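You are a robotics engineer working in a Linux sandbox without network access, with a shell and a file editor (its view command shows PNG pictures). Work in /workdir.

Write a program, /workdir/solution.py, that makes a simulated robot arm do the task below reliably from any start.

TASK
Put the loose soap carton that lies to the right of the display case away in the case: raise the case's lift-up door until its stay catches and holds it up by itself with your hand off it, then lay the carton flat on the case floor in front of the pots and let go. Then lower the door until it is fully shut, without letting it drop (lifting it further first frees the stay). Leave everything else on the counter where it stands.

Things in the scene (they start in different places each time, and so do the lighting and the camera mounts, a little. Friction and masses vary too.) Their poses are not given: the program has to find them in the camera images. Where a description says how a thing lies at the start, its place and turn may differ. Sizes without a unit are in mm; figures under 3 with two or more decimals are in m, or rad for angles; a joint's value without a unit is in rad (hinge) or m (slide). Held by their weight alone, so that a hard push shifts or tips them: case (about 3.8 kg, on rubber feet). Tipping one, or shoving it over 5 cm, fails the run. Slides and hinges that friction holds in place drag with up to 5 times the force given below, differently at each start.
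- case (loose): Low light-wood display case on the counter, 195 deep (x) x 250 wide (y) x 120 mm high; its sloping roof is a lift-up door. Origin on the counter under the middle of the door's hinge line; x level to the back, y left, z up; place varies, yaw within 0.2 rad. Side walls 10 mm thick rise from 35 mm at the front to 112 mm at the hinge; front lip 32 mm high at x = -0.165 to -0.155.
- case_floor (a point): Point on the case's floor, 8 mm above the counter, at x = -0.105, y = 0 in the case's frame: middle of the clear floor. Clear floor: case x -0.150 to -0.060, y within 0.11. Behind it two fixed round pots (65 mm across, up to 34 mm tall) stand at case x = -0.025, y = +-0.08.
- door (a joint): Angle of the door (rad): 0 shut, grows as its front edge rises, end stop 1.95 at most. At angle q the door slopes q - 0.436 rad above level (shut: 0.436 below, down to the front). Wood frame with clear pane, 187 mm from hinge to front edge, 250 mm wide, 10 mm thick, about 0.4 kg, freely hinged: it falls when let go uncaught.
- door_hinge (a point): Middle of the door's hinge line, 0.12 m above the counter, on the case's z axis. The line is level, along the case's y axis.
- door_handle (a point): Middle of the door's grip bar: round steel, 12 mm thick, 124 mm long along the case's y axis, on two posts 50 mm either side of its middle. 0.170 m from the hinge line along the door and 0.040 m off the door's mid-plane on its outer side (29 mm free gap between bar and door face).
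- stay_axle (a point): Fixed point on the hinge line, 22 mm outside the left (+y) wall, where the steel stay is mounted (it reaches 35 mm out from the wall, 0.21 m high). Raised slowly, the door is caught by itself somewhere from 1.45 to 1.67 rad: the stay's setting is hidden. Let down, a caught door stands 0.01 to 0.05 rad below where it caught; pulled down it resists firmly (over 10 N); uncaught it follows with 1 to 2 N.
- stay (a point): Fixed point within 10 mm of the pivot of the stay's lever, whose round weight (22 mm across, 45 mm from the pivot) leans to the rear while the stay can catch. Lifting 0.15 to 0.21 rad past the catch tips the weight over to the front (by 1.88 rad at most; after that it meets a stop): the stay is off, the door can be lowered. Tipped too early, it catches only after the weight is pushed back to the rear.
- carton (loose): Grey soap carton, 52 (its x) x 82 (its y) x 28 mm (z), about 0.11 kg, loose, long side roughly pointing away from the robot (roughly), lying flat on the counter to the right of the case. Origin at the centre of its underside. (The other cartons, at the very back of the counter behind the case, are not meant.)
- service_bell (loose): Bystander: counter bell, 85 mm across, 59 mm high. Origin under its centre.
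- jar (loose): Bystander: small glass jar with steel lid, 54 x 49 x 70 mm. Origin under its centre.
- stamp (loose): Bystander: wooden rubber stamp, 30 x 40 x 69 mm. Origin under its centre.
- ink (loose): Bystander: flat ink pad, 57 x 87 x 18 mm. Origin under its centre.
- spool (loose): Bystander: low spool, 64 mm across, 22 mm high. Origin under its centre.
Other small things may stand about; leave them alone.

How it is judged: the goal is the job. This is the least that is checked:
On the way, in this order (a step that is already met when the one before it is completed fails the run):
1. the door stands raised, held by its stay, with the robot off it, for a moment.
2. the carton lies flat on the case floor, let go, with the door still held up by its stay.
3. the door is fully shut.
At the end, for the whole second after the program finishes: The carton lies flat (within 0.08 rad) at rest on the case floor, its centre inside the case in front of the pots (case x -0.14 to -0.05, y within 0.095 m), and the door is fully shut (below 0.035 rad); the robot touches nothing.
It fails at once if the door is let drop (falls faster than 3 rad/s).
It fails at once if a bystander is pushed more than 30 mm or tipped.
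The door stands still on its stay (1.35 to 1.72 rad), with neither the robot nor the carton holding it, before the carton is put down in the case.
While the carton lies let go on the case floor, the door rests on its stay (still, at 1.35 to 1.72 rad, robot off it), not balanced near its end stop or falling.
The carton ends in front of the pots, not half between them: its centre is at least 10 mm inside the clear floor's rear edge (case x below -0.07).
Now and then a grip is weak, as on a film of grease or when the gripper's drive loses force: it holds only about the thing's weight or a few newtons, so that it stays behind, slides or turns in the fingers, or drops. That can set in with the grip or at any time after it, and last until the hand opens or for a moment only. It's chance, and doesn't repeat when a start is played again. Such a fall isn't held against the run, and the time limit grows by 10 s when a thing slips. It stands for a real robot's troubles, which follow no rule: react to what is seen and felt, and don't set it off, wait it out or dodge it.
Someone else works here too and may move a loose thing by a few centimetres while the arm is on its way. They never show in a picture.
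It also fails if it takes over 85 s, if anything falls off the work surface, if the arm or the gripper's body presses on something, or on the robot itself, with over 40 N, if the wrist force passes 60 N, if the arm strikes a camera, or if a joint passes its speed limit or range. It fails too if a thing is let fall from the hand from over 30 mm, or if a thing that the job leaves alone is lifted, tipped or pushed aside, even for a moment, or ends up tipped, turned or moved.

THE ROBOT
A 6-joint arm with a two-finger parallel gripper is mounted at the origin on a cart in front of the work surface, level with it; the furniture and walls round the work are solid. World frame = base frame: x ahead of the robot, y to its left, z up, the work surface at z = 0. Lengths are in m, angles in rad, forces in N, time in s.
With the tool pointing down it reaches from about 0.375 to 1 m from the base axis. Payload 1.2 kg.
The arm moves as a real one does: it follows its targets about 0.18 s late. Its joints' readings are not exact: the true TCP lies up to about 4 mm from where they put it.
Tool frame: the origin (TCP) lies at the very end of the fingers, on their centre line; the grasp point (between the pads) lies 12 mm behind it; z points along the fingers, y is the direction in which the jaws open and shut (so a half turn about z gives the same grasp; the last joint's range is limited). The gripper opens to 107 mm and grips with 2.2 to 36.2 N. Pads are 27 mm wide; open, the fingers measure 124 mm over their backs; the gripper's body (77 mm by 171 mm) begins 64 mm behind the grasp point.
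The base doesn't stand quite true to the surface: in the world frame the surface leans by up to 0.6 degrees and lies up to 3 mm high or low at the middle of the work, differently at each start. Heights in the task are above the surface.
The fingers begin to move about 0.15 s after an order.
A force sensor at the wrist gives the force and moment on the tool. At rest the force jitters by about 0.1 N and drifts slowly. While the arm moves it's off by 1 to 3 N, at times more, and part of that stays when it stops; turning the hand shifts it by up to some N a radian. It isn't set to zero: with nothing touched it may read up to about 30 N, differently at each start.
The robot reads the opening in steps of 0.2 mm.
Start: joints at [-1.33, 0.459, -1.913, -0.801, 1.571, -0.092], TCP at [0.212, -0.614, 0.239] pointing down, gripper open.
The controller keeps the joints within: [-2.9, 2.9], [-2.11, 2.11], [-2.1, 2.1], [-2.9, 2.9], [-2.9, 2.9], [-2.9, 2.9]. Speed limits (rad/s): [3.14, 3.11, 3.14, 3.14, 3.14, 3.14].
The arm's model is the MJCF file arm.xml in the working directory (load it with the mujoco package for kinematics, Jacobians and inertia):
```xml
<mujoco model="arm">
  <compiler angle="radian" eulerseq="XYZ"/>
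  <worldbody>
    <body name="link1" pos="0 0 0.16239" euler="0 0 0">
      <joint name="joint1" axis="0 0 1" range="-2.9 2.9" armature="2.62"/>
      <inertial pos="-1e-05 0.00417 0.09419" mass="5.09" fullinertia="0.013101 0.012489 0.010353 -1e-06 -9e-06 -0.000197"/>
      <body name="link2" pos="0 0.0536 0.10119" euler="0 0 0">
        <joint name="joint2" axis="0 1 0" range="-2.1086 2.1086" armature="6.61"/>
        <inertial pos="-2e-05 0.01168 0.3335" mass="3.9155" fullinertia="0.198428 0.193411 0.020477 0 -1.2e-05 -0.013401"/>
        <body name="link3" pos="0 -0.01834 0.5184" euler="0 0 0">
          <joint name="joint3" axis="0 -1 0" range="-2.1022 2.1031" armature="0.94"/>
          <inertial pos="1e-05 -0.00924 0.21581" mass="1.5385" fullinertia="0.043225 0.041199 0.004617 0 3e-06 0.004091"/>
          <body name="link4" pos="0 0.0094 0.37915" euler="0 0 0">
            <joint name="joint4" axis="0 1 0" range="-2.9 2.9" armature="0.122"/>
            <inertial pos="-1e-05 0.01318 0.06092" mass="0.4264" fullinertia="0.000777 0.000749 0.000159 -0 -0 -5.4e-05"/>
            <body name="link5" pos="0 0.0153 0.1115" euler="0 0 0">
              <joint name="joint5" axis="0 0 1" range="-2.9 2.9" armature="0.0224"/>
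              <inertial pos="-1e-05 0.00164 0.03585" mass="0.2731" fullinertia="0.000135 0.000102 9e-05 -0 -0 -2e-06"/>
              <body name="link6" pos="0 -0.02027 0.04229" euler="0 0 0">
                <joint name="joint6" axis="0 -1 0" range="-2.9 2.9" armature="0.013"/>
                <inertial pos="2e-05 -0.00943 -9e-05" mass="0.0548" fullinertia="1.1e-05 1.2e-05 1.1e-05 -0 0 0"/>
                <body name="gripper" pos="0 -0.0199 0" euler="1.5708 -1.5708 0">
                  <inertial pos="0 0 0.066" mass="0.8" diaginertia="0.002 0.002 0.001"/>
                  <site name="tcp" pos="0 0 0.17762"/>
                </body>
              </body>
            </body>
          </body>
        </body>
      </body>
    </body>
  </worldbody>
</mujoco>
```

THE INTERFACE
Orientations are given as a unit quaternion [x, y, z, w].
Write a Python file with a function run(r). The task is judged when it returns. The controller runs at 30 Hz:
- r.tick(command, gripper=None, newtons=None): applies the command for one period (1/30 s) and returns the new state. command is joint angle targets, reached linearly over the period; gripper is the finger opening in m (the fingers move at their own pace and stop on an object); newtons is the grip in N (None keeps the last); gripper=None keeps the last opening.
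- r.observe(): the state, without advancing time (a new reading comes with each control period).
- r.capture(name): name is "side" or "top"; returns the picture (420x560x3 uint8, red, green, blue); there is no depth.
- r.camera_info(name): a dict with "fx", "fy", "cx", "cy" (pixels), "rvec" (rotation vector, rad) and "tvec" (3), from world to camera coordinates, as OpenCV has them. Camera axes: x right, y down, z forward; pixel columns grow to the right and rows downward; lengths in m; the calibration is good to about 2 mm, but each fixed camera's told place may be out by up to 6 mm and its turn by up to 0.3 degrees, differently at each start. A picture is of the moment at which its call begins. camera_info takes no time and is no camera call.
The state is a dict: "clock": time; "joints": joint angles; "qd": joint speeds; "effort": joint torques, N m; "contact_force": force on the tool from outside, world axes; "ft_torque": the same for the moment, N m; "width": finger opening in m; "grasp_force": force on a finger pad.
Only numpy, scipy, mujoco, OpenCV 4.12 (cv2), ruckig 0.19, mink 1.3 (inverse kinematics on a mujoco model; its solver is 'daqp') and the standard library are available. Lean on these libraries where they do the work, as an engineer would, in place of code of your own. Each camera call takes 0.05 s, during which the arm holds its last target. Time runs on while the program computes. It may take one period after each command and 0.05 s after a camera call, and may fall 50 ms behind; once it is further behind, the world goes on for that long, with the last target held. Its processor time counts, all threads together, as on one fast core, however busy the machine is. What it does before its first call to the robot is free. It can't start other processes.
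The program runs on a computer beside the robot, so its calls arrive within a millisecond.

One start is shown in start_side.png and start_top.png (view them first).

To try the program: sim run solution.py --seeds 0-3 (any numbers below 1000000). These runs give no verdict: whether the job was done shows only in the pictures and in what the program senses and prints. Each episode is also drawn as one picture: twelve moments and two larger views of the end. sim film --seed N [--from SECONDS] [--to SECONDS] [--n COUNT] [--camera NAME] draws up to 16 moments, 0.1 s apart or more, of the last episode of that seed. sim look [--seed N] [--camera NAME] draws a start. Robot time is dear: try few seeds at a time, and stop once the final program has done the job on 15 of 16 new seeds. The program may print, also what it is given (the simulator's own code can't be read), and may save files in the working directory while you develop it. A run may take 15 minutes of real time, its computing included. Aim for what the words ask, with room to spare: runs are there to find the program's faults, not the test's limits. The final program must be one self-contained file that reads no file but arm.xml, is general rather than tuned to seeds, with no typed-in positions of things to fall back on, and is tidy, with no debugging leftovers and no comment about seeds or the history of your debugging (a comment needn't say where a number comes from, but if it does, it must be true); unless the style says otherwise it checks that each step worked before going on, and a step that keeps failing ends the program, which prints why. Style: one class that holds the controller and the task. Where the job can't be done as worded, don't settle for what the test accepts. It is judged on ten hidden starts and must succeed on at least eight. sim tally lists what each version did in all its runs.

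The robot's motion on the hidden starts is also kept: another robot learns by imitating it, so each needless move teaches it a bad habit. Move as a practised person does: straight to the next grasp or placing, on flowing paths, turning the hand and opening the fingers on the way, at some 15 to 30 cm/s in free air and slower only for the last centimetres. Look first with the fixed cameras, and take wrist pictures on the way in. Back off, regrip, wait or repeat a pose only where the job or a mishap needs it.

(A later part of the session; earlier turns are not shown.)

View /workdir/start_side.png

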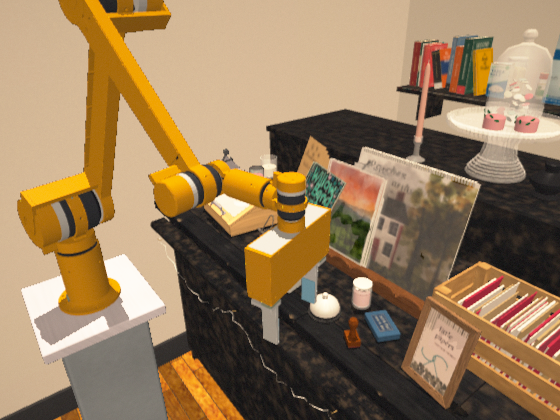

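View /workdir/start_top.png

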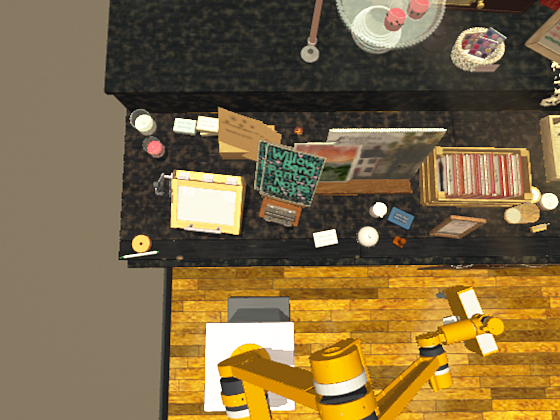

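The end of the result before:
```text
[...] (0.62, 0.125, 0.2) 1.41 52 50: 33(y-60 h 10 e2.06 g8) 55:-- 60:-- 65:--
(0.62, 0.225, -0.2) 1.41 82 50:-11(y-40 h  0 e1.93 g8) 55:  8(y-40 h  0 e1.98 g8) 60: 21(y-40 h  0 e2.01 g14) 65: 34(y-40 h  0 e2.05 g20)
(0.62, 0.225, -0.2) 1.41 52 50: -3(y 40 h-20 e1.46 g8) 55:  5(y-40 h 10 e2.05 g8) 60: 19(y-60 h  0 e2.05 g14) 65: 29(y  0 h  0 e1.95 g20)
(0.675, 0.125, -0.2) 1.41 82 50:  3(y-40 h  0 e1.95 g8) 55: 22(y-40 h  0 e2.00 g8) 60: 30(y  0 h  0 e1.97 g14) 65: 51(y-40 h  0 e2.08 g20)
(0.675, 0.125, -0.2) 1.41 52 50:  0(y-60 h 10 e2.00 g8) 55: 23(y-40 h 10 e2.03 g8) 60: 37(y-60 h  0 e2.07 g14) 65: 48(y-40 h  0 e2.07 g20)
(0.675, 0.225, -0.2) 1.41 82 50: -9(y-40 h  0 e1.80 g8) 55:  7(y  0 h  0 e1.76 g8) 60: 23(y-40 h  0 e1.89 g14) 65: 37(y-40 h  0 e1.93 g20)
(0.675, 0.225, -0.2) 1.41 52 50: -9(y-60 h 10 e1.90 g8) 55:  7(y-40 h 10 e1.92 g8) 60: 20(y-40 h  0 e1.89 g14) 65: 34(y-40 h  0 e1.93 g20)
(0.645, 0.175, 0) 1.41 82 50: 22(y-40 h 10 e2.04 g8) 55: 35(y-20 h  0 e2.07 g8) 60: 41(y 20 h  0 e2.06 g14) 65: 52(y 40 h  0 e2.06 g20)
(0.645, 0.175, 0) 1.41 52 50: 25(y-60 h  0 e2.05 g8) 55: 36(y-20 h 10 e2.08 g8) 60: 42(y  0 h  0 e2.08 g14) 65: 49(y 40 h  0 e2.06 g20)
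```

```bash
cd /workdir; cat > solution.py <<'E'
"""Put the soap carton away in the display case: open the door, place the carton, shut the door."""
import cv2
import mujoco
import numpy as np
from ruckig import InputParameter, Ruckig, Trajectory
from scipy.interpolate import BSpline
from scipy.optimize import least_squares
from scipy.spatial.transform import Rotation

DT = 1 / 30
X, Y, Z = np.eye(3)

# Robot
PAD_DEPTH = 0.012
ELBOW_LIMIT = 2.08
JOINT_SPEED = 1.4
CART_TOP = (0.150, 0.160)

# Case
HINGE_HEIGHT = 0.12
DOOR_SLOPE = 0.436
BAR = (0.170, 0.040)
DOOR_TILT = np.radians(30)
BAR_DEPTH = 0.014


class Failure(Exception):
    pass


class Task:
    def __init__(self, robot):
        self.build_model()
        self.r = robot
        self.state = robot.observe()
        self.q = np.array(self.state["joints"])
        self.cameras = {}
        for name in ("top", "side"):
            c = robot.camera_info(name)
            rot = Rotation.from_rotvec(c["rvec"]).as_matrix()
            self.cameras[name] = dict(rot=rot, eye=-rot.T @ c["tvec"], f=np.array([c["fx"], c["fy"]]),
                                      c=np.array([c["cx"], c["cy"]]))

    # ------------------------------------------------------------------ kinematics
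    def build_model(self):
        spec = mujoco.MjSpec.from_file("arm.xml")
        kind = mujoco.mjtGeom
        for name, body, ends, radius in (
                ("upper", "link2", (0, .07, 0, 0, .03, .5184), .05),
                ("elbow", "link3", (0, -.03, 0, 0, .14, 0), .055),
                ("forearm", "link3", (0, -.015, 0, 0, -.025, .379), .028),
                ("motor", "link4", (0, -.093, 0, 0, .02, 0), .032),
                ("wrist", "link4", (0, .0153, .03, 0, .0153, .13), .027),
                ("flange", "link6", (0, -.03, 0, 0, .062, 0), .025)):
            spec.body(body).add_geom(name=name, type=kind.mjGEOM_CYLINDER, fromto=ends, size=(radius, 0, 0))
        hand = spec.body("gripper")
        hand.add_geom(name="palm", type=kind.mjGEOM_BOX, pos=(0, 0, .0586), size=(.0385, .0855, .043))
        hand.add_geom(name="fingers", type=kind.mjGEOM_BOX, pos=(0, 0, .1396), size=(.0135, .062, .038))
        self.model = spec.compile()
        self.data = mujoco.MjData(self.model)

    def fk(self, q):
        self.data.qpos[:] = q
        mujoco.mj_kinematics(self.model, self.data)
        rot = self.data.site_xmat[0].reshape(3, 3).copy()
        return self.data.site_xpos[0] - PAD_DEPTH * rot[:, 2], rot

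    @staticmethod
    def ik(point, rot):
        offset, shoulder, upper, fore, link, hand = .05996, .26358, .5184, .37915, .15379, .21779
        wrist = point - (hand - PAD_DEPTH) * rot[:, 2]
        reach = np.sqrt(wrist[0] ** 2 + wrist[1] ** 2 - offset ** 2)
        q1 = np.arctan2(wrist[1], wrist[0]) - np.arctan2(offset, reach)
        local = Task.yaw(-q1) @ rot
        pitch = np.pi + np.arctan2(-local[2, 2], local[0, 2])
        axis = np.array([np.sin(pitch), 0, np.cos(pitch)])
        x, z = reach - link * axis[0], wrist[2] - shoulder - link * axis[2]
        bend = np.arccos(np.clip((x * x + z * z - upper ** 2 - fore ** 2) / (2 * upper * fore), -1, 1))
        q2 = np.arctan2(x, z) - np.arctan2(fore * np.sin(bend), upper + fore * np.cos(bend))
        return np.array([q1, q2, -bend, pitch - q2 - bend, -np.arccos(-local[1, 2]),
                         np.arctan2(-axis @ local[:, 1], axis @ local[:, 0])])

    @staticmethod
    def yaw(angle):
        c, s = np.cos(angle), np.sin(angle)
        return np.array([[c, -s, 0], [s, c, 0], [0, 0, 1]])

    @staticmethod
    def hand(heading, tilt, roll=0.0):
        c, s = np.cos(tilt), np.sin(tilt)
        return Task.yaw(heading) @ np.array([[-c, 0, s], [0, 1, 0], [-s, 0, -c]]) @ Task.yaw(roll)

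    @staticmethod
    def to_world(pose, points):
        return np.asarray(points) @ Task.yaw(pose[2]).T + (pose[0], pose[1], 0)

    @staticmethod
    def door_point(along, off, y=0.0, angle=0.0):
        c, s = np.cos(angle - DOOR_SLOPE), np.sin(angle - DOOR_SLOPE)
        return np.array([-along * c + off * s, y, HINGE_HEIGHT + along * s + off * c])

    # ------------------------------------------------------------------ motion
    def tick(self, q=None, width=None, newtons=None):
        if q is not None:
            self.q = np.array(q)
        self.state = self.r.tick(self.q, width, newtons)

    @property
    def force(self):
        return np.array(self.state["contact_force"])

    @staticmethod
    def ramp(start, end, speed, accel, v_start=0.0, v_end=0.0):
        move, profile = InputParameter(1), Trajectory(1)
        move.current_position, move.current_velocity = [start], [v_start]
        move.target_position, move.target_velocity = [end], [v_end]
        move.max_velocity, move.max_acceleration, move.max_jerk = [speed], [accel], [8 * accel]
        Ruckig(1).calculate(move, profile)
        times = np.linspace(0, profile.duration, max(2, round(profile.duration / DT) + 1))[1:]
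        return np.array([profile.at_time(t)[0][0] for t in times])

    def path(self, points, leave=0.1, arrive=0.04, cruise=0.28):
        points = np.array([self.q, *points])
        degree = min(2, len(points) - 1)
        knots = np.r_[[0] * degree, np.linspace(0, 1, len(points) - degree + 1), [1] * degree]
        curve = BSpline(knots, points, degree)
        u = np.linspace(0, 1, 150)
        joints = curve(u)
        steps = np.linalg.norm(np.diff([self.fk(q)[0] for q in joints], axis=0), axis=1)
        done = np.cumsum(steps) - steps / 2
        speed = np.minimum(cruise, np.minimum(leave + 4 * done, arrive + 3 * (steps.sum() - done)))
        times = np.r_[0, np.cumsum(np.maximum(steps / speed, abs(np.diff(joints, axis=0)).max(1) / JOINT_SPEED) + 1e-6)]
        return curve(np.interp(self.ramp(0, times[-1], 1, 4), times, u))

    # ------------------------------------------------------------------ vision
    def project(self, points, camera):
        local = (np.asarray(points) - camera["eye"]) @ camera["rot"].T
        return camera["f"] * local[..., :2] / local[..., 2:] + camera["c"]

    @staticmethod
    def edge(start, end, outward, channel, count=10):
        start, end = np.array(start, float), np.array(end, float)
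        points = start + np.linspace(.1, .9, count)[:, None] * (end - start)
        return np.c_[points, np.tile([*(end - start), *outward, channel], (count, 1))]

    def find_edges(self, image, camera, pose, edges, reach):
        world, turn = self.to_world(pose, edges[:, :3]), self.yaw(pose[2]).T
        pixels = self.project(world, camera)
        normal = (self.project(world + .01 * edges[:, 3:6] @ turn, camera) - pixels)[:, ::-1] * (1, -1)
        outward = self.project(world + .001 * edges[:, 6:9] @ turn, camera) - pixels
        normal *= (np.sign((normal * outward).sum(1)) / np.linalg.norm(normal, axis=1))[:, None]
        offsets = np.arange(-reach - 1, reach + 1.01, .25)
        grid = (pixels[:, None] + offsets[:, None] * normal[:, None]).astype(np.float32)
        profile = cv2.remap(image, grid, None, cv2.INTER_LINEAR).astype(float)
        profile = profile[np.arange(len(edges)), :, edges[:, 9].astype(int)]
        drop, offsets = profile[:, :-8] - profile[:, 8:], offsets[4:-4]
        contrast = drop.max(1)
        near = abs(offsets - offsets[drop.argmax(1)][:, None]) < 1.5
        weight = np.clip(drop - .7 * contrast[:, None], 0, None) * near + 1e-9
        return pixels + (weight @ offsets / weight.sum(1))[:, None] * normal, normal, contrast > 30

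    def fit_outline(self, image, camera, pose, edges):
        for reach in (4, 2):
            pixels, normal, ok = self.find_edges(image, camera, pose, edges, reach)
            if ok.sum() < 10:
                return pose, 0.0
            fit = least_squares(
                lambda p: ((pixels - self.project(self.to_world(p, edges[:, :3]), camera)) * normal).sum(1)[ok],
                pose, loss="soft_l1", f_scale=.3, x_scale=(.003, .003, .03), xtol=1e-4)
            pose = fit.x
        return pose, (abs(fit.fun) < .9).sum() / len(edges)

    def calibrate(self, image):
        a, b = CART_TOP
        edges = np.vstack([self.edge((a, -b, 0), (a, b, 0), X, 2, 20), self.edge((-a, b, 0), (a, b, 0), Y, 2, 20),
                           self.edge((-a, b / 2, 0), (-a, b, 0), -X, 2), self.edge((0, -b, 0), (a, -b, 0), -Y, 2)])
        told = self.cameras["top"]
        pixels, normal, ok = self.find_edges(image, told, np.zeros(3), edges, 5)

        def corrected(error):
            return dict(told, eye=told["eye"] + .003 * error[:3],
                        rot=Rotation.from_rotvec(.0025 * error[3:]).as_matrix() @ told["rot"])

        def residual(error):
            return np.r_[((pixels - self.project(edges[:, :3], corrected(error))) * normal).sum(1)[ok], .7 * error]

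        self.cameras["top"] = corrected(least_squares(residual, np.zeros(6), loss="soft_l1").x)

    def plan_view(self, image, low, high, height, cell):
        xs, ys = np.arange(low[0], high[0], cell), np.arange(low[1], high[1], cell)
        grid = np.stack(np.broadcast_arrays(xs[:, None], ys, height), -1)
        pixels = self.project(grid, self.cameras["top"]).astype(np.float32)
        return cv2.remap(image, pixels, None, cv2.INTER_LINEAR), grid

    def find_rectangle(self, image, low, high, height, size, yaws, cell):
        view, grid = self.plan_view(image, low, high, height, cell)
        half = int(np.hypot(*size) / 2 / cell) + 4
        x, y = np.mgrid[-half:half + 1, -half:half + 1] * cell
        best = (-np.inf, None)
        for yaw in yaws:
            c, s = np.cos(yaw), np.sin(yaw)
            out = np.maximum(abs(c * x + s * y) - size[0] / 2, abs(c * y - s * x) - size[1] / 2)
            inside, rim = out < 0, (out >= 0) & (out < 3 * cell)
            score = cv2.filter2D(view, cv2.CV_32F, inside / inside.sum() - rim / rim.sum())
            cell_index = np.unravel_index(score.argmax(), score.shape)
            if score[cell_index] > best[0]:
                best = (score[cell_index], np.array([*grid[cell_index][:2], yaw]))
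        return best[1]

    def case_edges(self):
        def door(along, y):
            return self.door_point(along, .005, y)
        down = door(1, 0) - door(0, 0)
        return np.vstack([
            self.edge(door(.187, .07), door(.187, .125), down, 1),
            self.edge(door(.187, -.07), door(.187, -.125), down, 1),
            self.edge(door(.09, .125), door(.187, .125), Y, 1),
            self.edge(door(0, -.125), door(.187, -.125), -Y, 1),
            self.edge((.028, -.11, .12), (.028, .11, .12), X, 1),
            self.edge(door(.028, -.103), door(.028, .103), -down, 2),
            self.edge(door(.155, -.103), door(.155, .103), down, 2),
            self.edge(door(.028, .103), door(.155, .103), Y, 2),
            self.edge(door(.028, -.103), door(.155, -.103), -Y, 2)])

    def find_case(self, image):
        bright = np.clip((image[..., 1].astype(np.float32) - 90) / 80, 0, 1)
        centre = self.find_rectangle(bright, (.35, -.6), (.85, .6), .09, (.2, .255), np.arange(-.24, .25, .08), .006)
        guess = np.array([*self.to_world(centre, (.068, 0, 0))[:2], centre[2]])
        return self.fit_outline(image, self.cameras["top"], guess, self.case_edges())

    # ------------------------------------------------------------------ door
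    def bar_joints(self, angle, back=0.0):
        rot = self.hand(self.case[2], DOOR_TILT, np.pi / 2)
        bar = self.to_world(self.case, self.door_point(*BAR, angle=angle))
        return self.ik(bar + (BAR_DEPTH - PAD_DEPTH - back) * rot[:, 2], rot)
E
cat > dev/t1.py <<'E'
import sys,time;sys.path.insert(0,'.')
from common import *
from solution import *
class R:
    def __init__(s,D): s.D=D
    def observe(s): return s.D['s']
    def camera_info(s,n): return s.D[n][1]
if __name__=='__main__':
  for k in range(12):
    D=pickle.load(open(f'data/p{k}.pkl','rb'));T=Task(R(D));im=D['top'][0]
    a=T.find_case(im);t=time.process_time();T.calibrate(im);t1=time.process_time();b=T.find_case(im);t2=time.process_time()
    white=np.clip((im.min(2).astype('f4')-90)/80,0,1)
    c=T.find_rectangle(white,(.33,-.7),(.65,0),.028,(.052,.082),np.arange(-1.57,1.5,.174),.004)
    print(k,b,(b[0]-a[0])*1e3,c,'%.0f %.0f %.0f'%((t1-t)*1e3,(t2-t1)*1e3,(time.process_time()-t2)*1e3))
  T.case=b[0]
  P=T.path([T.bar_joints(0,.12),T.bar_joints(0,.05),T.bar_joints(0)])
  for q in P[::8]: p,r=T.fk(q);print(q,p,r[:,2],r[:,1])
  print(len(P)/30)
E
python dev/t1.py
```

```text
0 (array([0.6462, 0.2139, 0.1779]), np.float64(1.0)) [ 2.8924 -7.2666  1.4834] [ 0.458 -0.264 -0.352] 7 43 85
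1 (array([0.6475, 0.1256, 0.0241]), np.float64(1.0)) [-5.225  -2.8629  0.3148] [ 0.426 -0.344  0.17 ] 7 61 101
2 (array([0.6241, 0.1444, 0.0342]), np.float64(1.0)) [-0.5393  6.4149 -0.3629] [ 0.466 -0.34  -0.178] 4 43 94
3 (array([ 0.6244,  0.1705, -0.0415]), np.float64(1.0)) [-0.1671  0.176   2.1541] [ 0.422 -0.304 -0.004] 7 50 94
4 (array([0.6674, 0.1934, 0.0818]), np.float64(0.9888888888888889)) [ 3.0299 -3.7222  1.917 ] [ 0.494 -0.316  0.518] 6 60 90
5 (array([0.6577, 0.143 , 0.0943]), np.float64(1.0)) [-4.8944 -2.054   0.5081] [ 0.458 -0.28  -0.178] 4 47 93
6 (array([ 0.6464,  0.132 , -0.049 ]), np.float64(1.0)) [-0.9882  1.9117 -1.2994] [ 0.522 -0.324  0.518] 4 54 108
7 (array([0.6226, 0.1806, 0.0715]), np.float64(1.0)) [-1.8669  1.3622 -0.2309] [ 0.51  -0.272  0.344] 5 54 101
8 (array([0.6641, 0.1472, 0.1088]), np.float64(1.0)) [-8.2724 -2.8591  1.5573] [ 0.45  -0.22   0.692] 8 60 102
9 (array([ 0.6268,  0.1329, -0.0047]), np.float64(1.0)) [-0.1983  0.4163  0.4445] [ 0.438 -0.292 -0.178] 5 57 101
10 (array([0.6239, 0.2164, 0.1343]), np.float64(1.0)) [-1.1997 -3.9572  0.9564] [ 0.518 -0.344 -0.526] 4 65 99
11 (array([0.6328, 0.1997, 0.0229]), np.float64(1.0)) [ 6.2811  1.7325 -0.909 ] [ 0.49  -0.296  0.17 ] 4 58 95
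[-1.3303  0.4591 -1.9133 -0.7999  1.5707 -0.0923] [ 0.2123 -0.614   0.2498] [-0.0005  0.0016 -1.    ] [-0.9451 -0.3267 -0.0001]
[-1.2978  0.4595 -1.914  -0.7512  1.5152 -0.0549] [ 0.2183 -0.5997  0.2424] [-0.0673  0.0344 -0.9971] [-0.9445 -0.3243  0.0526]
[-1.1614  0.4611 -1.9168 -0.5469  1.282   0.1023] [ 0.2364 -0.5414  0.2238] [-0.3594  0.1129 -0.9263] [-0.885  -0.3559  0.3001]
[-0.9581  0.464  -1.9209 -0.2426  0.9343  0.3366] [ 0.255  -0.4712  0.2291] [-0.7364  0.014  -0.6764] [-0.6062 -0.4575  0.6505]
[-0.7404  0.4678 -1.925   0.0829  0.5616  0.5875] [ 0.2926 -0.4221  0.2599] [-0.8801 -0.3423 -0.329 ] [-0.1428 -0.47    0.8711]
[-0.5589  0.4718 -1.9283  0.3541  0.2504  0.7967] [ 0.3522 -0.3847  0.2841] [-0.7082 -0.6997 -0.0936] [ 0.2107 -0.3361  0.918 ]
[-0.4168  0.4755 -1.9307  0.5659  0.0066  0.9605] [ 0.413  -0.3424  0.2915] [-0.4109 -0.9117 -0.0011] [ 0.3886 -0.1762  0.9044]
[-0.296   0.4792 -1.9326  0.746  -0.2012  1.0999] [ 0.466  -0.2902  0.2865] [-0.0947 -0.9955 -0.0033] [ 0.4655 -0.0472  0.8838]
[-0.1878  0.4832 -1.9342  0.907  -0.3875  1.2247] [ 0.5067 -0.2292  0.2733] [ 0.1922 -0.979  -0.0687] [0.4952 0.0363 0.868 ]
[-0.0879  0.4874 -1.9354  1.0554 -0.5598  1.34  ] [ 0.5326 -0.1618  0.255 ] [ 0.4249 -0.8881 -0.1754] [0.5132 0.0767 0.8548]
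[ 0.0064  0.4921 -1.9364  1.1951 -0.7228  1.4488] [ 0.5429 -0.0909  0.2343] [ 0.5909 -0.7462 -0.3067] [0.5405 0.0839 0.8372]
[ 0.0966  0.4976 -1.9372  1.3284 -0.8794  1.553 ] [ 0.5374 -0.0195  0.2135] [ 0.6848 -0.5743 -0.4486] [0.5873 0.0706 0.8063]
[ 0.1838  0.5042 -1.9375  1.4568 -1.0314  1.6539] [0.517  0.0496 0.1944] [ 0.7071 -0.3909 -0.5892] [0.6553 0.0494 0.7537]
[ 0.2688  0.5128 -1.9373  1.5811 -1.1809  1.7524] [0.4835 0.1143 0.1785] [ 0.6625 -0.2118 -0.7185] [0.7393 0.0304 0.6727]
[ 0.352   0.5269 -1.9357  1.7004 -1.3301  1.8491] [0.4393 0.173  0.1659] [ 0.5582 -0.0489 -0.8282] [0.8296 0.0205 0.558 ]
[ 0.3666  0.6164 -1.9094  1.6888 -1.4015  1.8713] [0.4395 0.1958 0.1254] [ 0.4998  0.0115 -0.8661] [0.8658 0.0198 0.4999]
[ 0.3518  0.6828 -1.884   1.6456 -1.4086  1.8582] [0.4561 0.1959 0.0956] [ 0.4998  0.0115 -0.866 ] [0.8658 0.0198 0.5   ]
[ 0.3462  0.709  -1.8731  1.6294 -1.4113  1.8532] [0.4624 0.1958 0.0836] [ 0.4999  0.0115 -0.866 ] [0.8658 0.0198 0.5   ]
4.733333333333333
```

```bash
cd /workdir; cat >> solution.py <<'E'

    def follow(self, joints, width=None):
        for q in joints:
            self.tick(q, width)

    def wait(self, seconds, width=None, newtons=None):
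        for _ in range(round(seconds / DT)):
            self.tick(None, width, newtons)

    def grip_bar(self, angle):
        jaw = self.hand(self.case[2], DOOR_TILT, np.pi / 2)[:, 1]
        rest = self.force
        for _ in range(45):
            push = (self.force - rest) @ jaw
            self.case[:2] += jaw[:2] / (jaw[:2] @ jaw[:2]) * np.sign(push) * np.clip(abs(push) - 1, 0, 5) * 1e-4
            self.tick(self.bar_joints(angle), 0.0, 15)
E
cat > dev/rec.py <<'E'
import numpy as np,pickle,os
class Rec:
    def __init__(s,r): s.r=r;s.log=[];s.pics=[];s.marks=[];s.info={n:r.camera_info(n) for n in('top','side')}
    def observe(s): return s.r.observe()
    def camera_info(s,n): return s.r.camera_info(n)
    def capture(s,n):
        st=s.r.observe();im=s.r.capture(n);s.pics.append((n,st,im));return im
    def tick(s,q,g=None,n=None):
        st=s.r.tick(q,g,n);s.log.append((np.array(q),g,st));return st
    def save(s,**k):
        key='%.5f'%s.info['top']['tvec'][0];name='data/r_'+key+'.pkl'
        pickle.dump(dict(log=s.log,pics=s.pics,info=s.info,**k),open(name,'wb'));print('saved',name)
E
cat > dev/x1.py <<'E'
exec(open('solution.py').read());exec(open('dev/rec.py').read())
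def run(r):
    r=Rec(r);T=Task(r);im=r.capture('top');T.calibrate(im);T.case,ql=T.find_case(im);print(T.case,ql)
    def both(): r.capture('top');r.capture('side')
    def sw(a,b,v,stop=None,v0=0,v1=0):
        f0=T.force
        for x in T.ramp(a,b,v,2.5,v0,v1):
            T.tick(T.bar_joints(x))
            if stop and np.linalg.norm(T.force-f0)>stop: print('stop',x,T.force-f0);break
        return x
    try:
        P=T.path([T.bar_joints(0,.12),T.bar_joints(0,.05),T.bar_joints(0)])
        for i,q in enumerate(P):
            T.tick(q,.045 if i>60 else None)
            if i%20==19: both()
        T.wait(.3);T.grip_bar(0);print(T.case,T.state['width']);both()
        sw(0,1.3,.8,v1=.25);sw(1.3,1.55,.25,v0=.25);T.wait(.3);both();a=sw(1.55,1.37,.2,6);T.wait(.3);both()
        sw(a,1.68,.25);T.wait(.3);both();a=sw(1.68,1.45,.2,6);T.wait(.3);both()
        a=sw(a,1.88,.25,9);T.wait(.3);both();a=sw(a,1.3,.3,8);both()
        if a<1.31: sw(a,0.03,.8);T.wait(.3);sw(.03,-.03,.08,5);T.wait(.3);T.wait(.6,.04);both()
    finally: r.save(case=T.case)
E
sim run dev/x1.py --seeds 0
```

```text
seed 0: ran (17.78 s)
  peaks (forces smoothed over 0.04 s; joint_speed as a share of its limit): {'wrist_N': 15.79, 'joint_speed': 0.44}
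  printed:
    [0.64754781 0.12559987 0.02410771] 1.0
    [0.64863057 0.12562598 0.02410771] 0.011627
    stop 1.57175 [5.54214174 2.90532194 2.34572608]
    stop 1.6596656001022738 [-9.13992706 -1.44949687 -2.83690074]
    stop 1.535235744426061 [7.86715305 1.98980942 3.46455929]
    saved data/r_-0.08383.pkl
seed 0 drawn, picture: /workdir/pics/film_13_0.png
1 run
```

```bash
cd /workdir; cat > dev/plot.py <<'E'
import sys;sys.path.insert(0,'.');sys.path.insert(0,'dev')
from t1 import *
D0=pickle.load(open('data/p0.pkl','rb'));T=Task(R(D0))
def plot(t,panels,name='m.png',W=1700,H=230):
    out=[]
    for title,ys in panels:
        ys=np.array(ys).reshape(len(t),-1);im=np.full((H,W,3),255,'u1');lo,hi=ys.min(),ys.max()+1e-6
        X=lambda x:50+(x-t[0])/(t[-1]-t[0])*(W-60);Y=lambda y:H-15-(y-lo)/(hi-lo)*(H-30)
        for s in np.arange(np.ceil(t[0]),t[-1]): cv2.line(im,(int(X(s)),0),(int(X(s)),H),(225,)*3);cv2.putText(im,'%d'%s,(int(X(s)),H-2),0,.4,0)
        for v in np.linspace(lo,hi,6): cv2.line(im,(50,int(Y(v))),(W,int(Y(v))),(225,)*3);cv2.putText(im,'%.3g'%v,(0,int(Y(v))),0,.4,0)
        for y,c in zip(ys.T,[(0,0,255),(0,160,0),(255,0,0),(0,0,0),(200,0,200),(0,180,180)]): cv2.polylines(im,[np.c_[X(t),Y(y)].astype(int)],False,c,1,cv2.LINE_AA)
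        cv2.putText(im,title,(60,14),0,.5,0);out.append(im)
    cv2.imwrite(name,np.vstack(out))
def load(f):
    D=pickle.load(open(f,'rb'));L=D['log'];t=np.array([s['clock'] for _,_,s in L])
    D.update(t=t,P=np.array([T.fk(s['joints'])[0] for _,_,s in L]),C=np.array([T.fk(q)[0] for q,_,_ in L]),F=np.array([s['contact_force'] for _,_,s in L]),w=np.array([s['width'] for _,_,s in L]),g=np.array([s['grasp_force'] for _,_,s in L]));D['F']-=D['F'][0];return D
if __name__=='__main__':
    D=load(sys.argv[1]);t=D['t'];k=(t>=float(sys.argv[2]))&(t<=float(sys.argv[3])) if len(sys.argv)>2 else t>0
    c=D['case'];ang=lambda P:(lambda L:np.arctan2(L[:,2]-.12,-L[:,0])+.205)((P-[c[0],c[1],0])@T.yaw(c[2]))
    v=np.linalg.norm(np.gradient(D['P'],t,axis=0),axis=1)
    plot(t[k],[('door',np.c_[ang(D['C']),ang(D['P'])].clip(-.1,2)[k]),('F',D['F'][k]),('w mm, grip',np.c_[D['w']*1e3,D['g']][k]),('speed',v[k]),('pos',D['P'][k])])
E
python dev/plot.py data/r_-0.08383.pkl
```

View /workdir/m.png

View /workdir/pics/film_13_0.png

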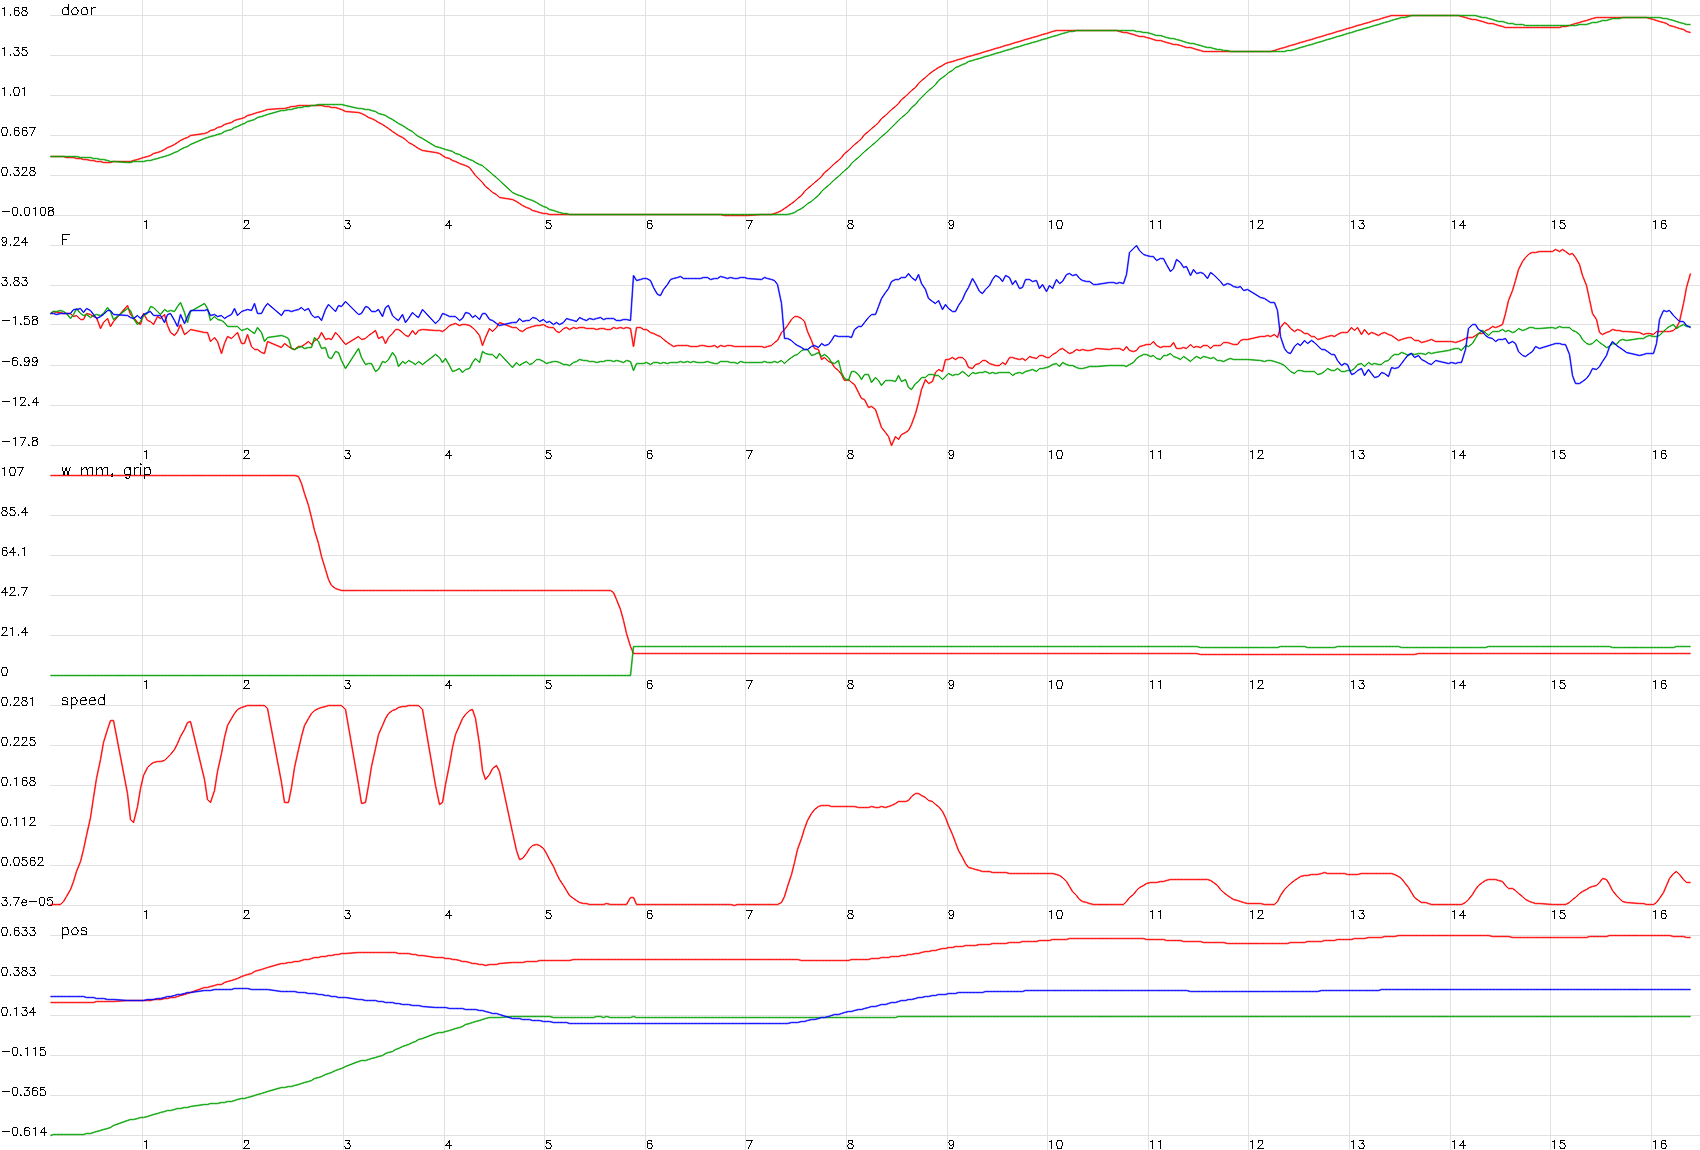

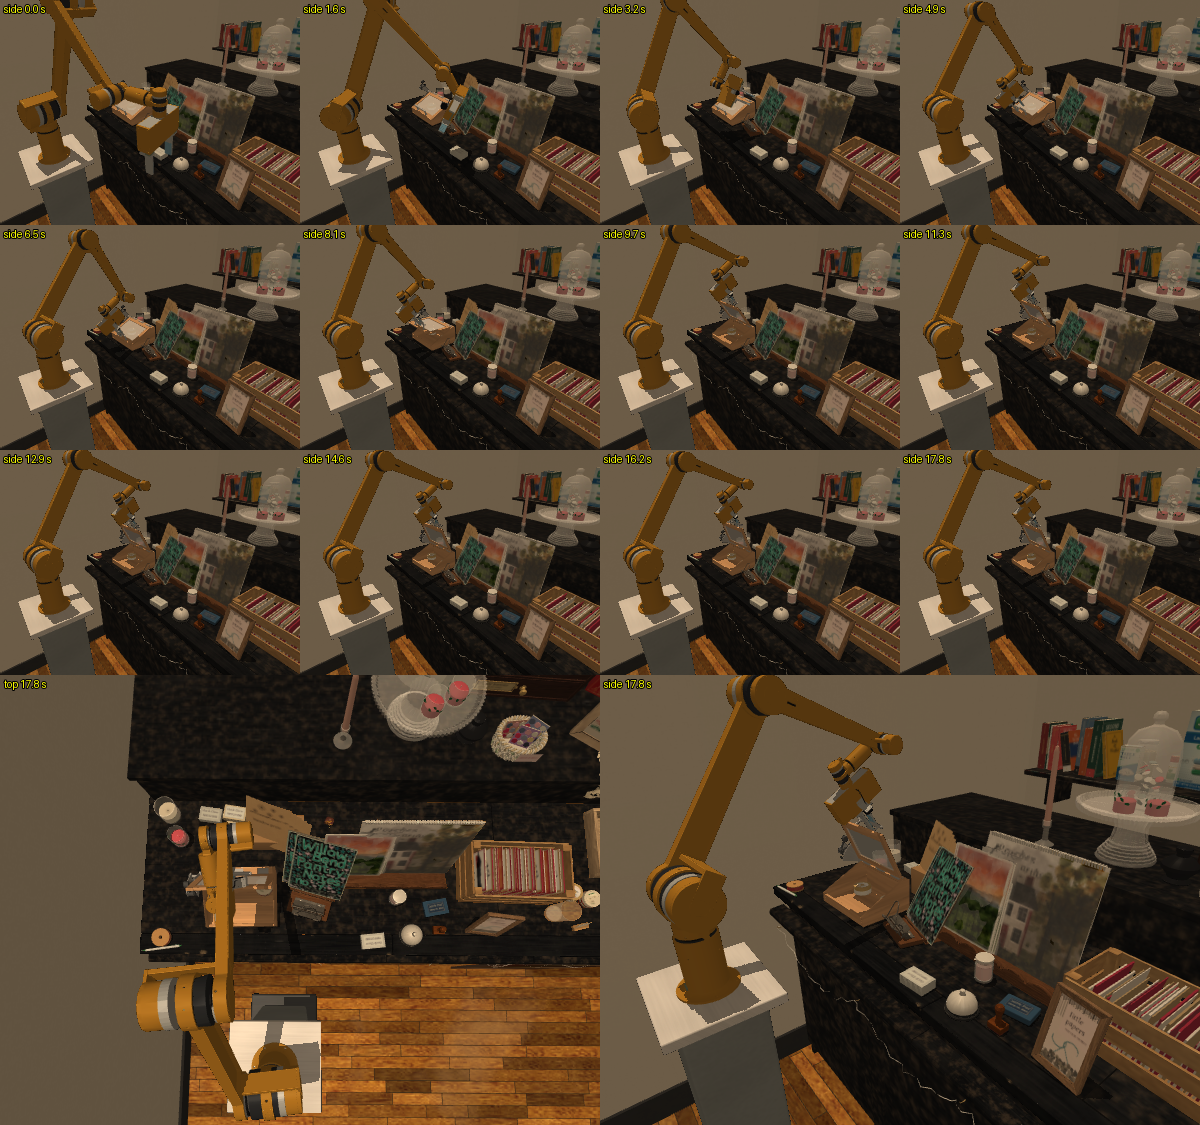

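```bash
cd /workdir; cat > dev/b.py <<'E'
from common import *
D=pickle.load(open('data/r_-0.08383.pkl','rb'));p=D['pics']
tops=[x for x in p if x[0]=='top'];sides=[x for x in p if x[0]=='side']
def cr(x,b,k):
    o=cv2.resize(x[2][b[1]:b[3],b[0]:b[2],::-1],None,fx=k,fy=k,interpolation=cv2.INTER_CUBIC);cv2.putText(o,'%.1f'%x[1]['clock'],(5,15),0,.5,(255,255,255));return o
a=np.hstack([cr(x,(150,130,350,290),2) for x in (tops[4],tops[5],tops[6],tops[7])])
b=np.hstack([cr(x,(170,100,370,260),2) for x in (sides[3],sides[4],sides[5],sides[6])])
c=np.hstack([cr(tops[-1],(150,120,410,280),3),cr(sides[-1],(200,190,405,350),4)[:480]])
cv2.imwrite('m.png',np.vstack([a,b,c]))
cv2.imwrite('o.png',cr(sides[-1],(200,110,420,360),5))
E
python dev/b.py
```

View /workdir/m.png

View /workdir/o.png

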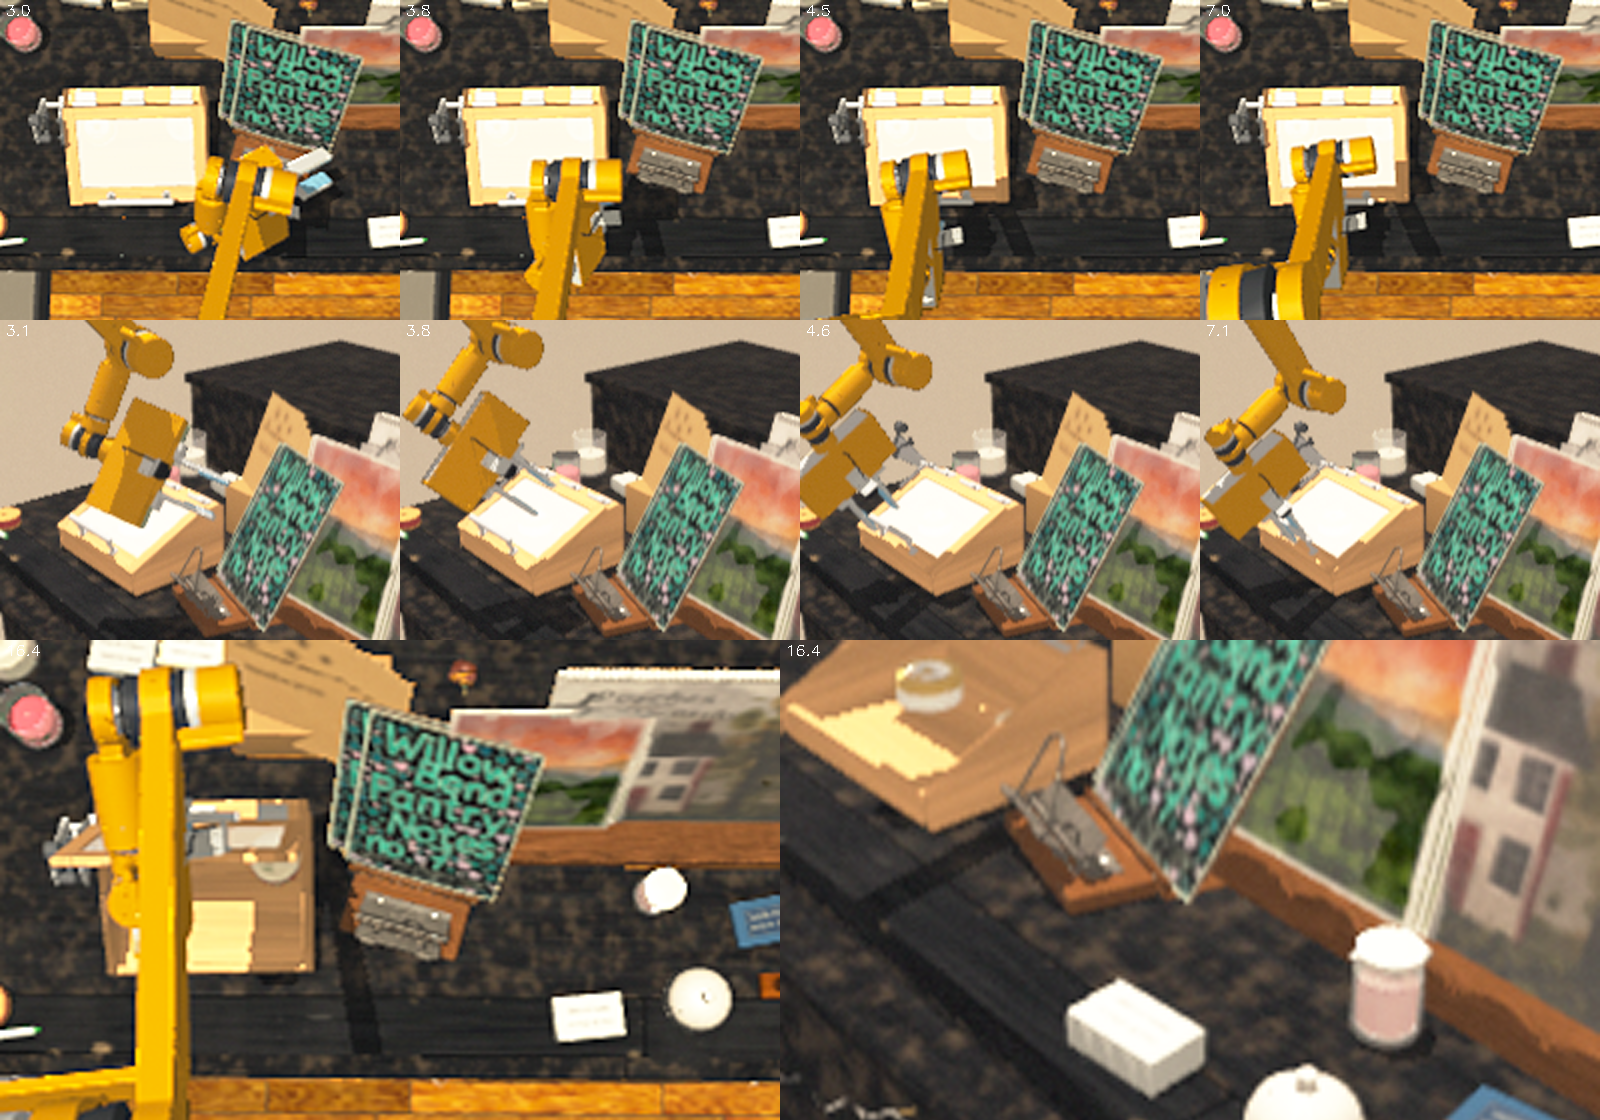

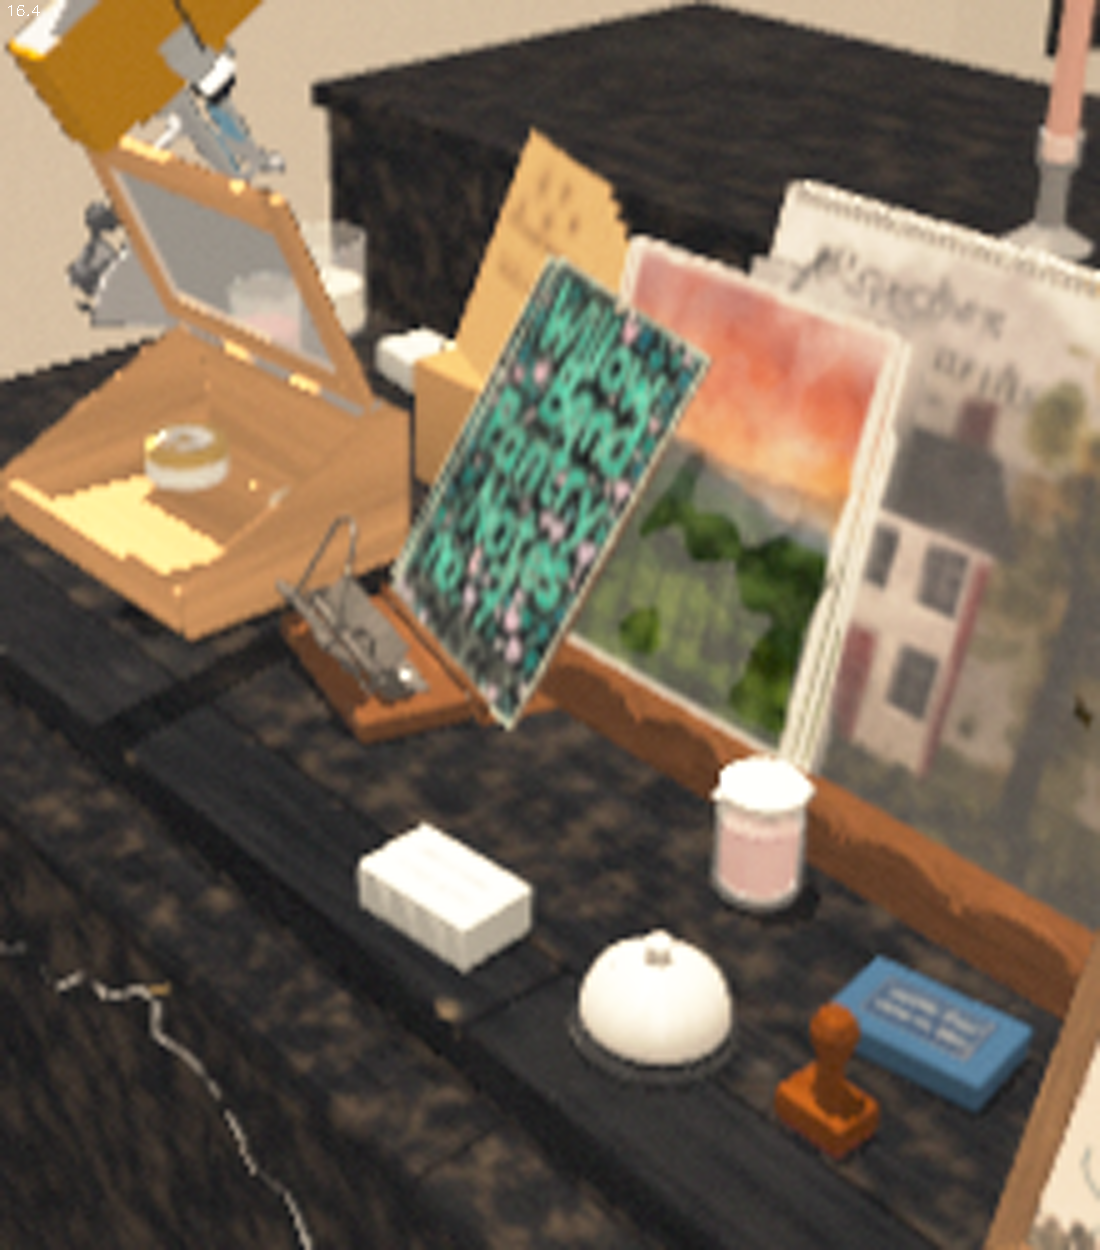

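```bash
cd /workdir; cat > dev/b.py <<'E'
from plot import *
D=load('data/r_-0.08383.pkl');c=D['case'];t=D['t']
ang=lambda P:(lambda L:np.arctan2(L[:,2]-.12,-L[:,0])+.205)((P-[c[0],c[1],0])@T.yaw(c[2]))
a,b=ang(D['C']),ang(D['P'])
for i in np.where((t>14.0)&(t<14.95)|(t>10.6)&(t<11.6))[0]:
    tg=T.yaw(c[2])@[np.sin(b[i]-.205),0,np.cos(b[i]-.205)];print('%.2f %.3f %.3f %.1f'%(t[i],a[i],b[i],(D['F'][i]-D['F'][160])@tg))
out=[]
for j in (0,1,4,5,9,11,12,14):
    n,st,im=D['pics'][j];cam=D['info'][n];p,Rm=T.fk(st['joints']);u=proj(cam,p-.07*Rm[:,2]).astype(int);x0,y0=max(u[0]-50,0),max(u[1]-50,0)
    o=cv2.resize(im[y0:y0+100,x0:x0+100,::-1],(450,450),interpolation=cv2.INTER_CUBIC)
    for lo,hi,col in (((-.021,-.0855,-.15),(.021,.0855,-.064),(255,0,0)),((-.056,-.02,-.10),(-.021,.02,-.064),(0,0,255))):
        C=np.array([[(lo,hi)[a_][0],(lo,hi)[b_][1],(lo,hi)[c_][2]] for a_ in(0,1) for b_ in(0,1) for c_ in(0,1)])
        U=((proj(cam,C@Rm.T+p)-(x0,y0)+.5)*4.5).astype(int)
        for i in range(8):
            for k in(1,2,4):
                if not i&k: cv2.line(o,U[i],U[i|k],col,1)
    out.append(o)
cv2.imwrite('m.png',np.vstack([np.hstack(out[:4]),np.hstack(out[4:])]))
print(tri(D['info']['side'],(269,213.6),D['info']['top'],(150+395/3,120+(935-640)/3)))
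E
python dev/b.py
```

View /workdir/m.png

```text
10.62 1.553 1.556 -2.8
10.65 1.552 1.556 -2.7
10.68 1.550 1.556 -2.7
10.72 1.546 1.556 -2.7
10.75 1.540 1.556 -2.9
10.78 1.533 1.555 -2.2
10.82 1.527 1.554 -2.0
10.85 1.520 1.551 -2.0
10.88 1.513 1.548 -1.7
10.92 1.506 1.544 -1.4
10.95 1.500 1.539 -1.4
10.98 1.493 1.533 -1.3
11.02 1.486 1.527 -1.2
11.05 1.479 1.521 -0.9
11.08 1.473 1.515 -1.4
11.12 1.466 1.508 -1.6
11.15 1.459 1.502 -1.5
11.18 1.452 1.496 -1.6
11.22 1.446 1.489 -1.9
11.25 1.439 1.482 -1.3
11.28 1.432 1.475 -1.7
11.32 1.425 1.468 -1.8
11.35 1.419 1.461 -1.8
11.38 1.412 1.454 -2.0
11.42 1.405 1.447 -1.8
11.45 1.398 1.440 -1.8
11.48 1.392 1.433 -1.9
11.52 1.385 1.426 -2.0
11.55 1.379 1.419 -1.8
11.58 1.375 1.412 -2.0
14.02 1.684 1.684 -2.6
14.05 1.681 1.684 -2.8
14.08 1.677 1.684 -2.6
14.12 1.671 1.684 -2.5
14.15 1.664 1.684 -2.1
14.18 1.657 1.683 -1.7
14.22 1.651 1.681 -1.6
14.25 1.644 1.677 -1.3
14.28 1.637 1.673 -1.2
14.32 1.630 1.667 -1.3
14.35 1.623 1.660 -0.9
14.38 1.616 1.653 -0.9
14.42 1.610 1.647 -0.6
14.45 1.603 1.640 -0.8
14.48 1.596 1.633 -0.7
14.52 1.589 1.626 -0.5
14.55 1.582 1.620 0.9
14.58 1.575 1.616 2.6
14.62 1.575 1.611 3.9
14.65 1.575 1.607 5.2
14.68 1.575 1.603 6.3
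14.72 1.575 1.601 7.3
14.75 1.575 1.599 7.8
14.78 1.575 1.597 8.3
14.82 1.575 1.597 8.6
14.85 1.575 1.596 8.7
14.88 1.575 1.596 8.7
[ 0.5278 -0.1076  0.1168]
```

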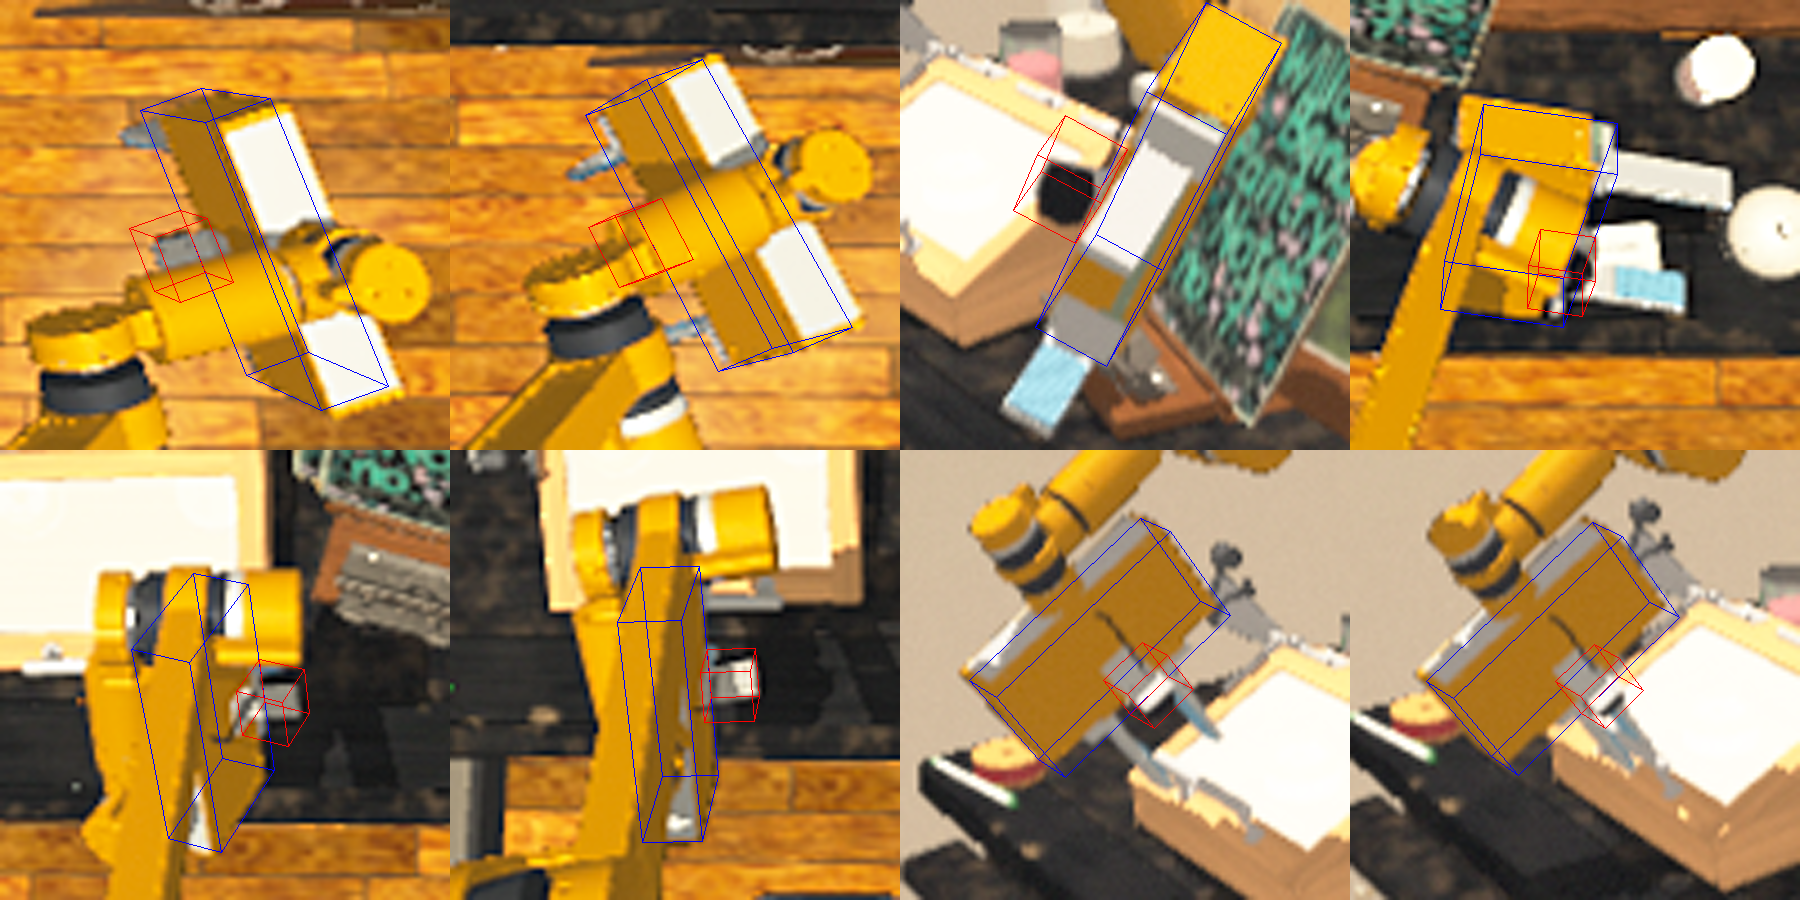

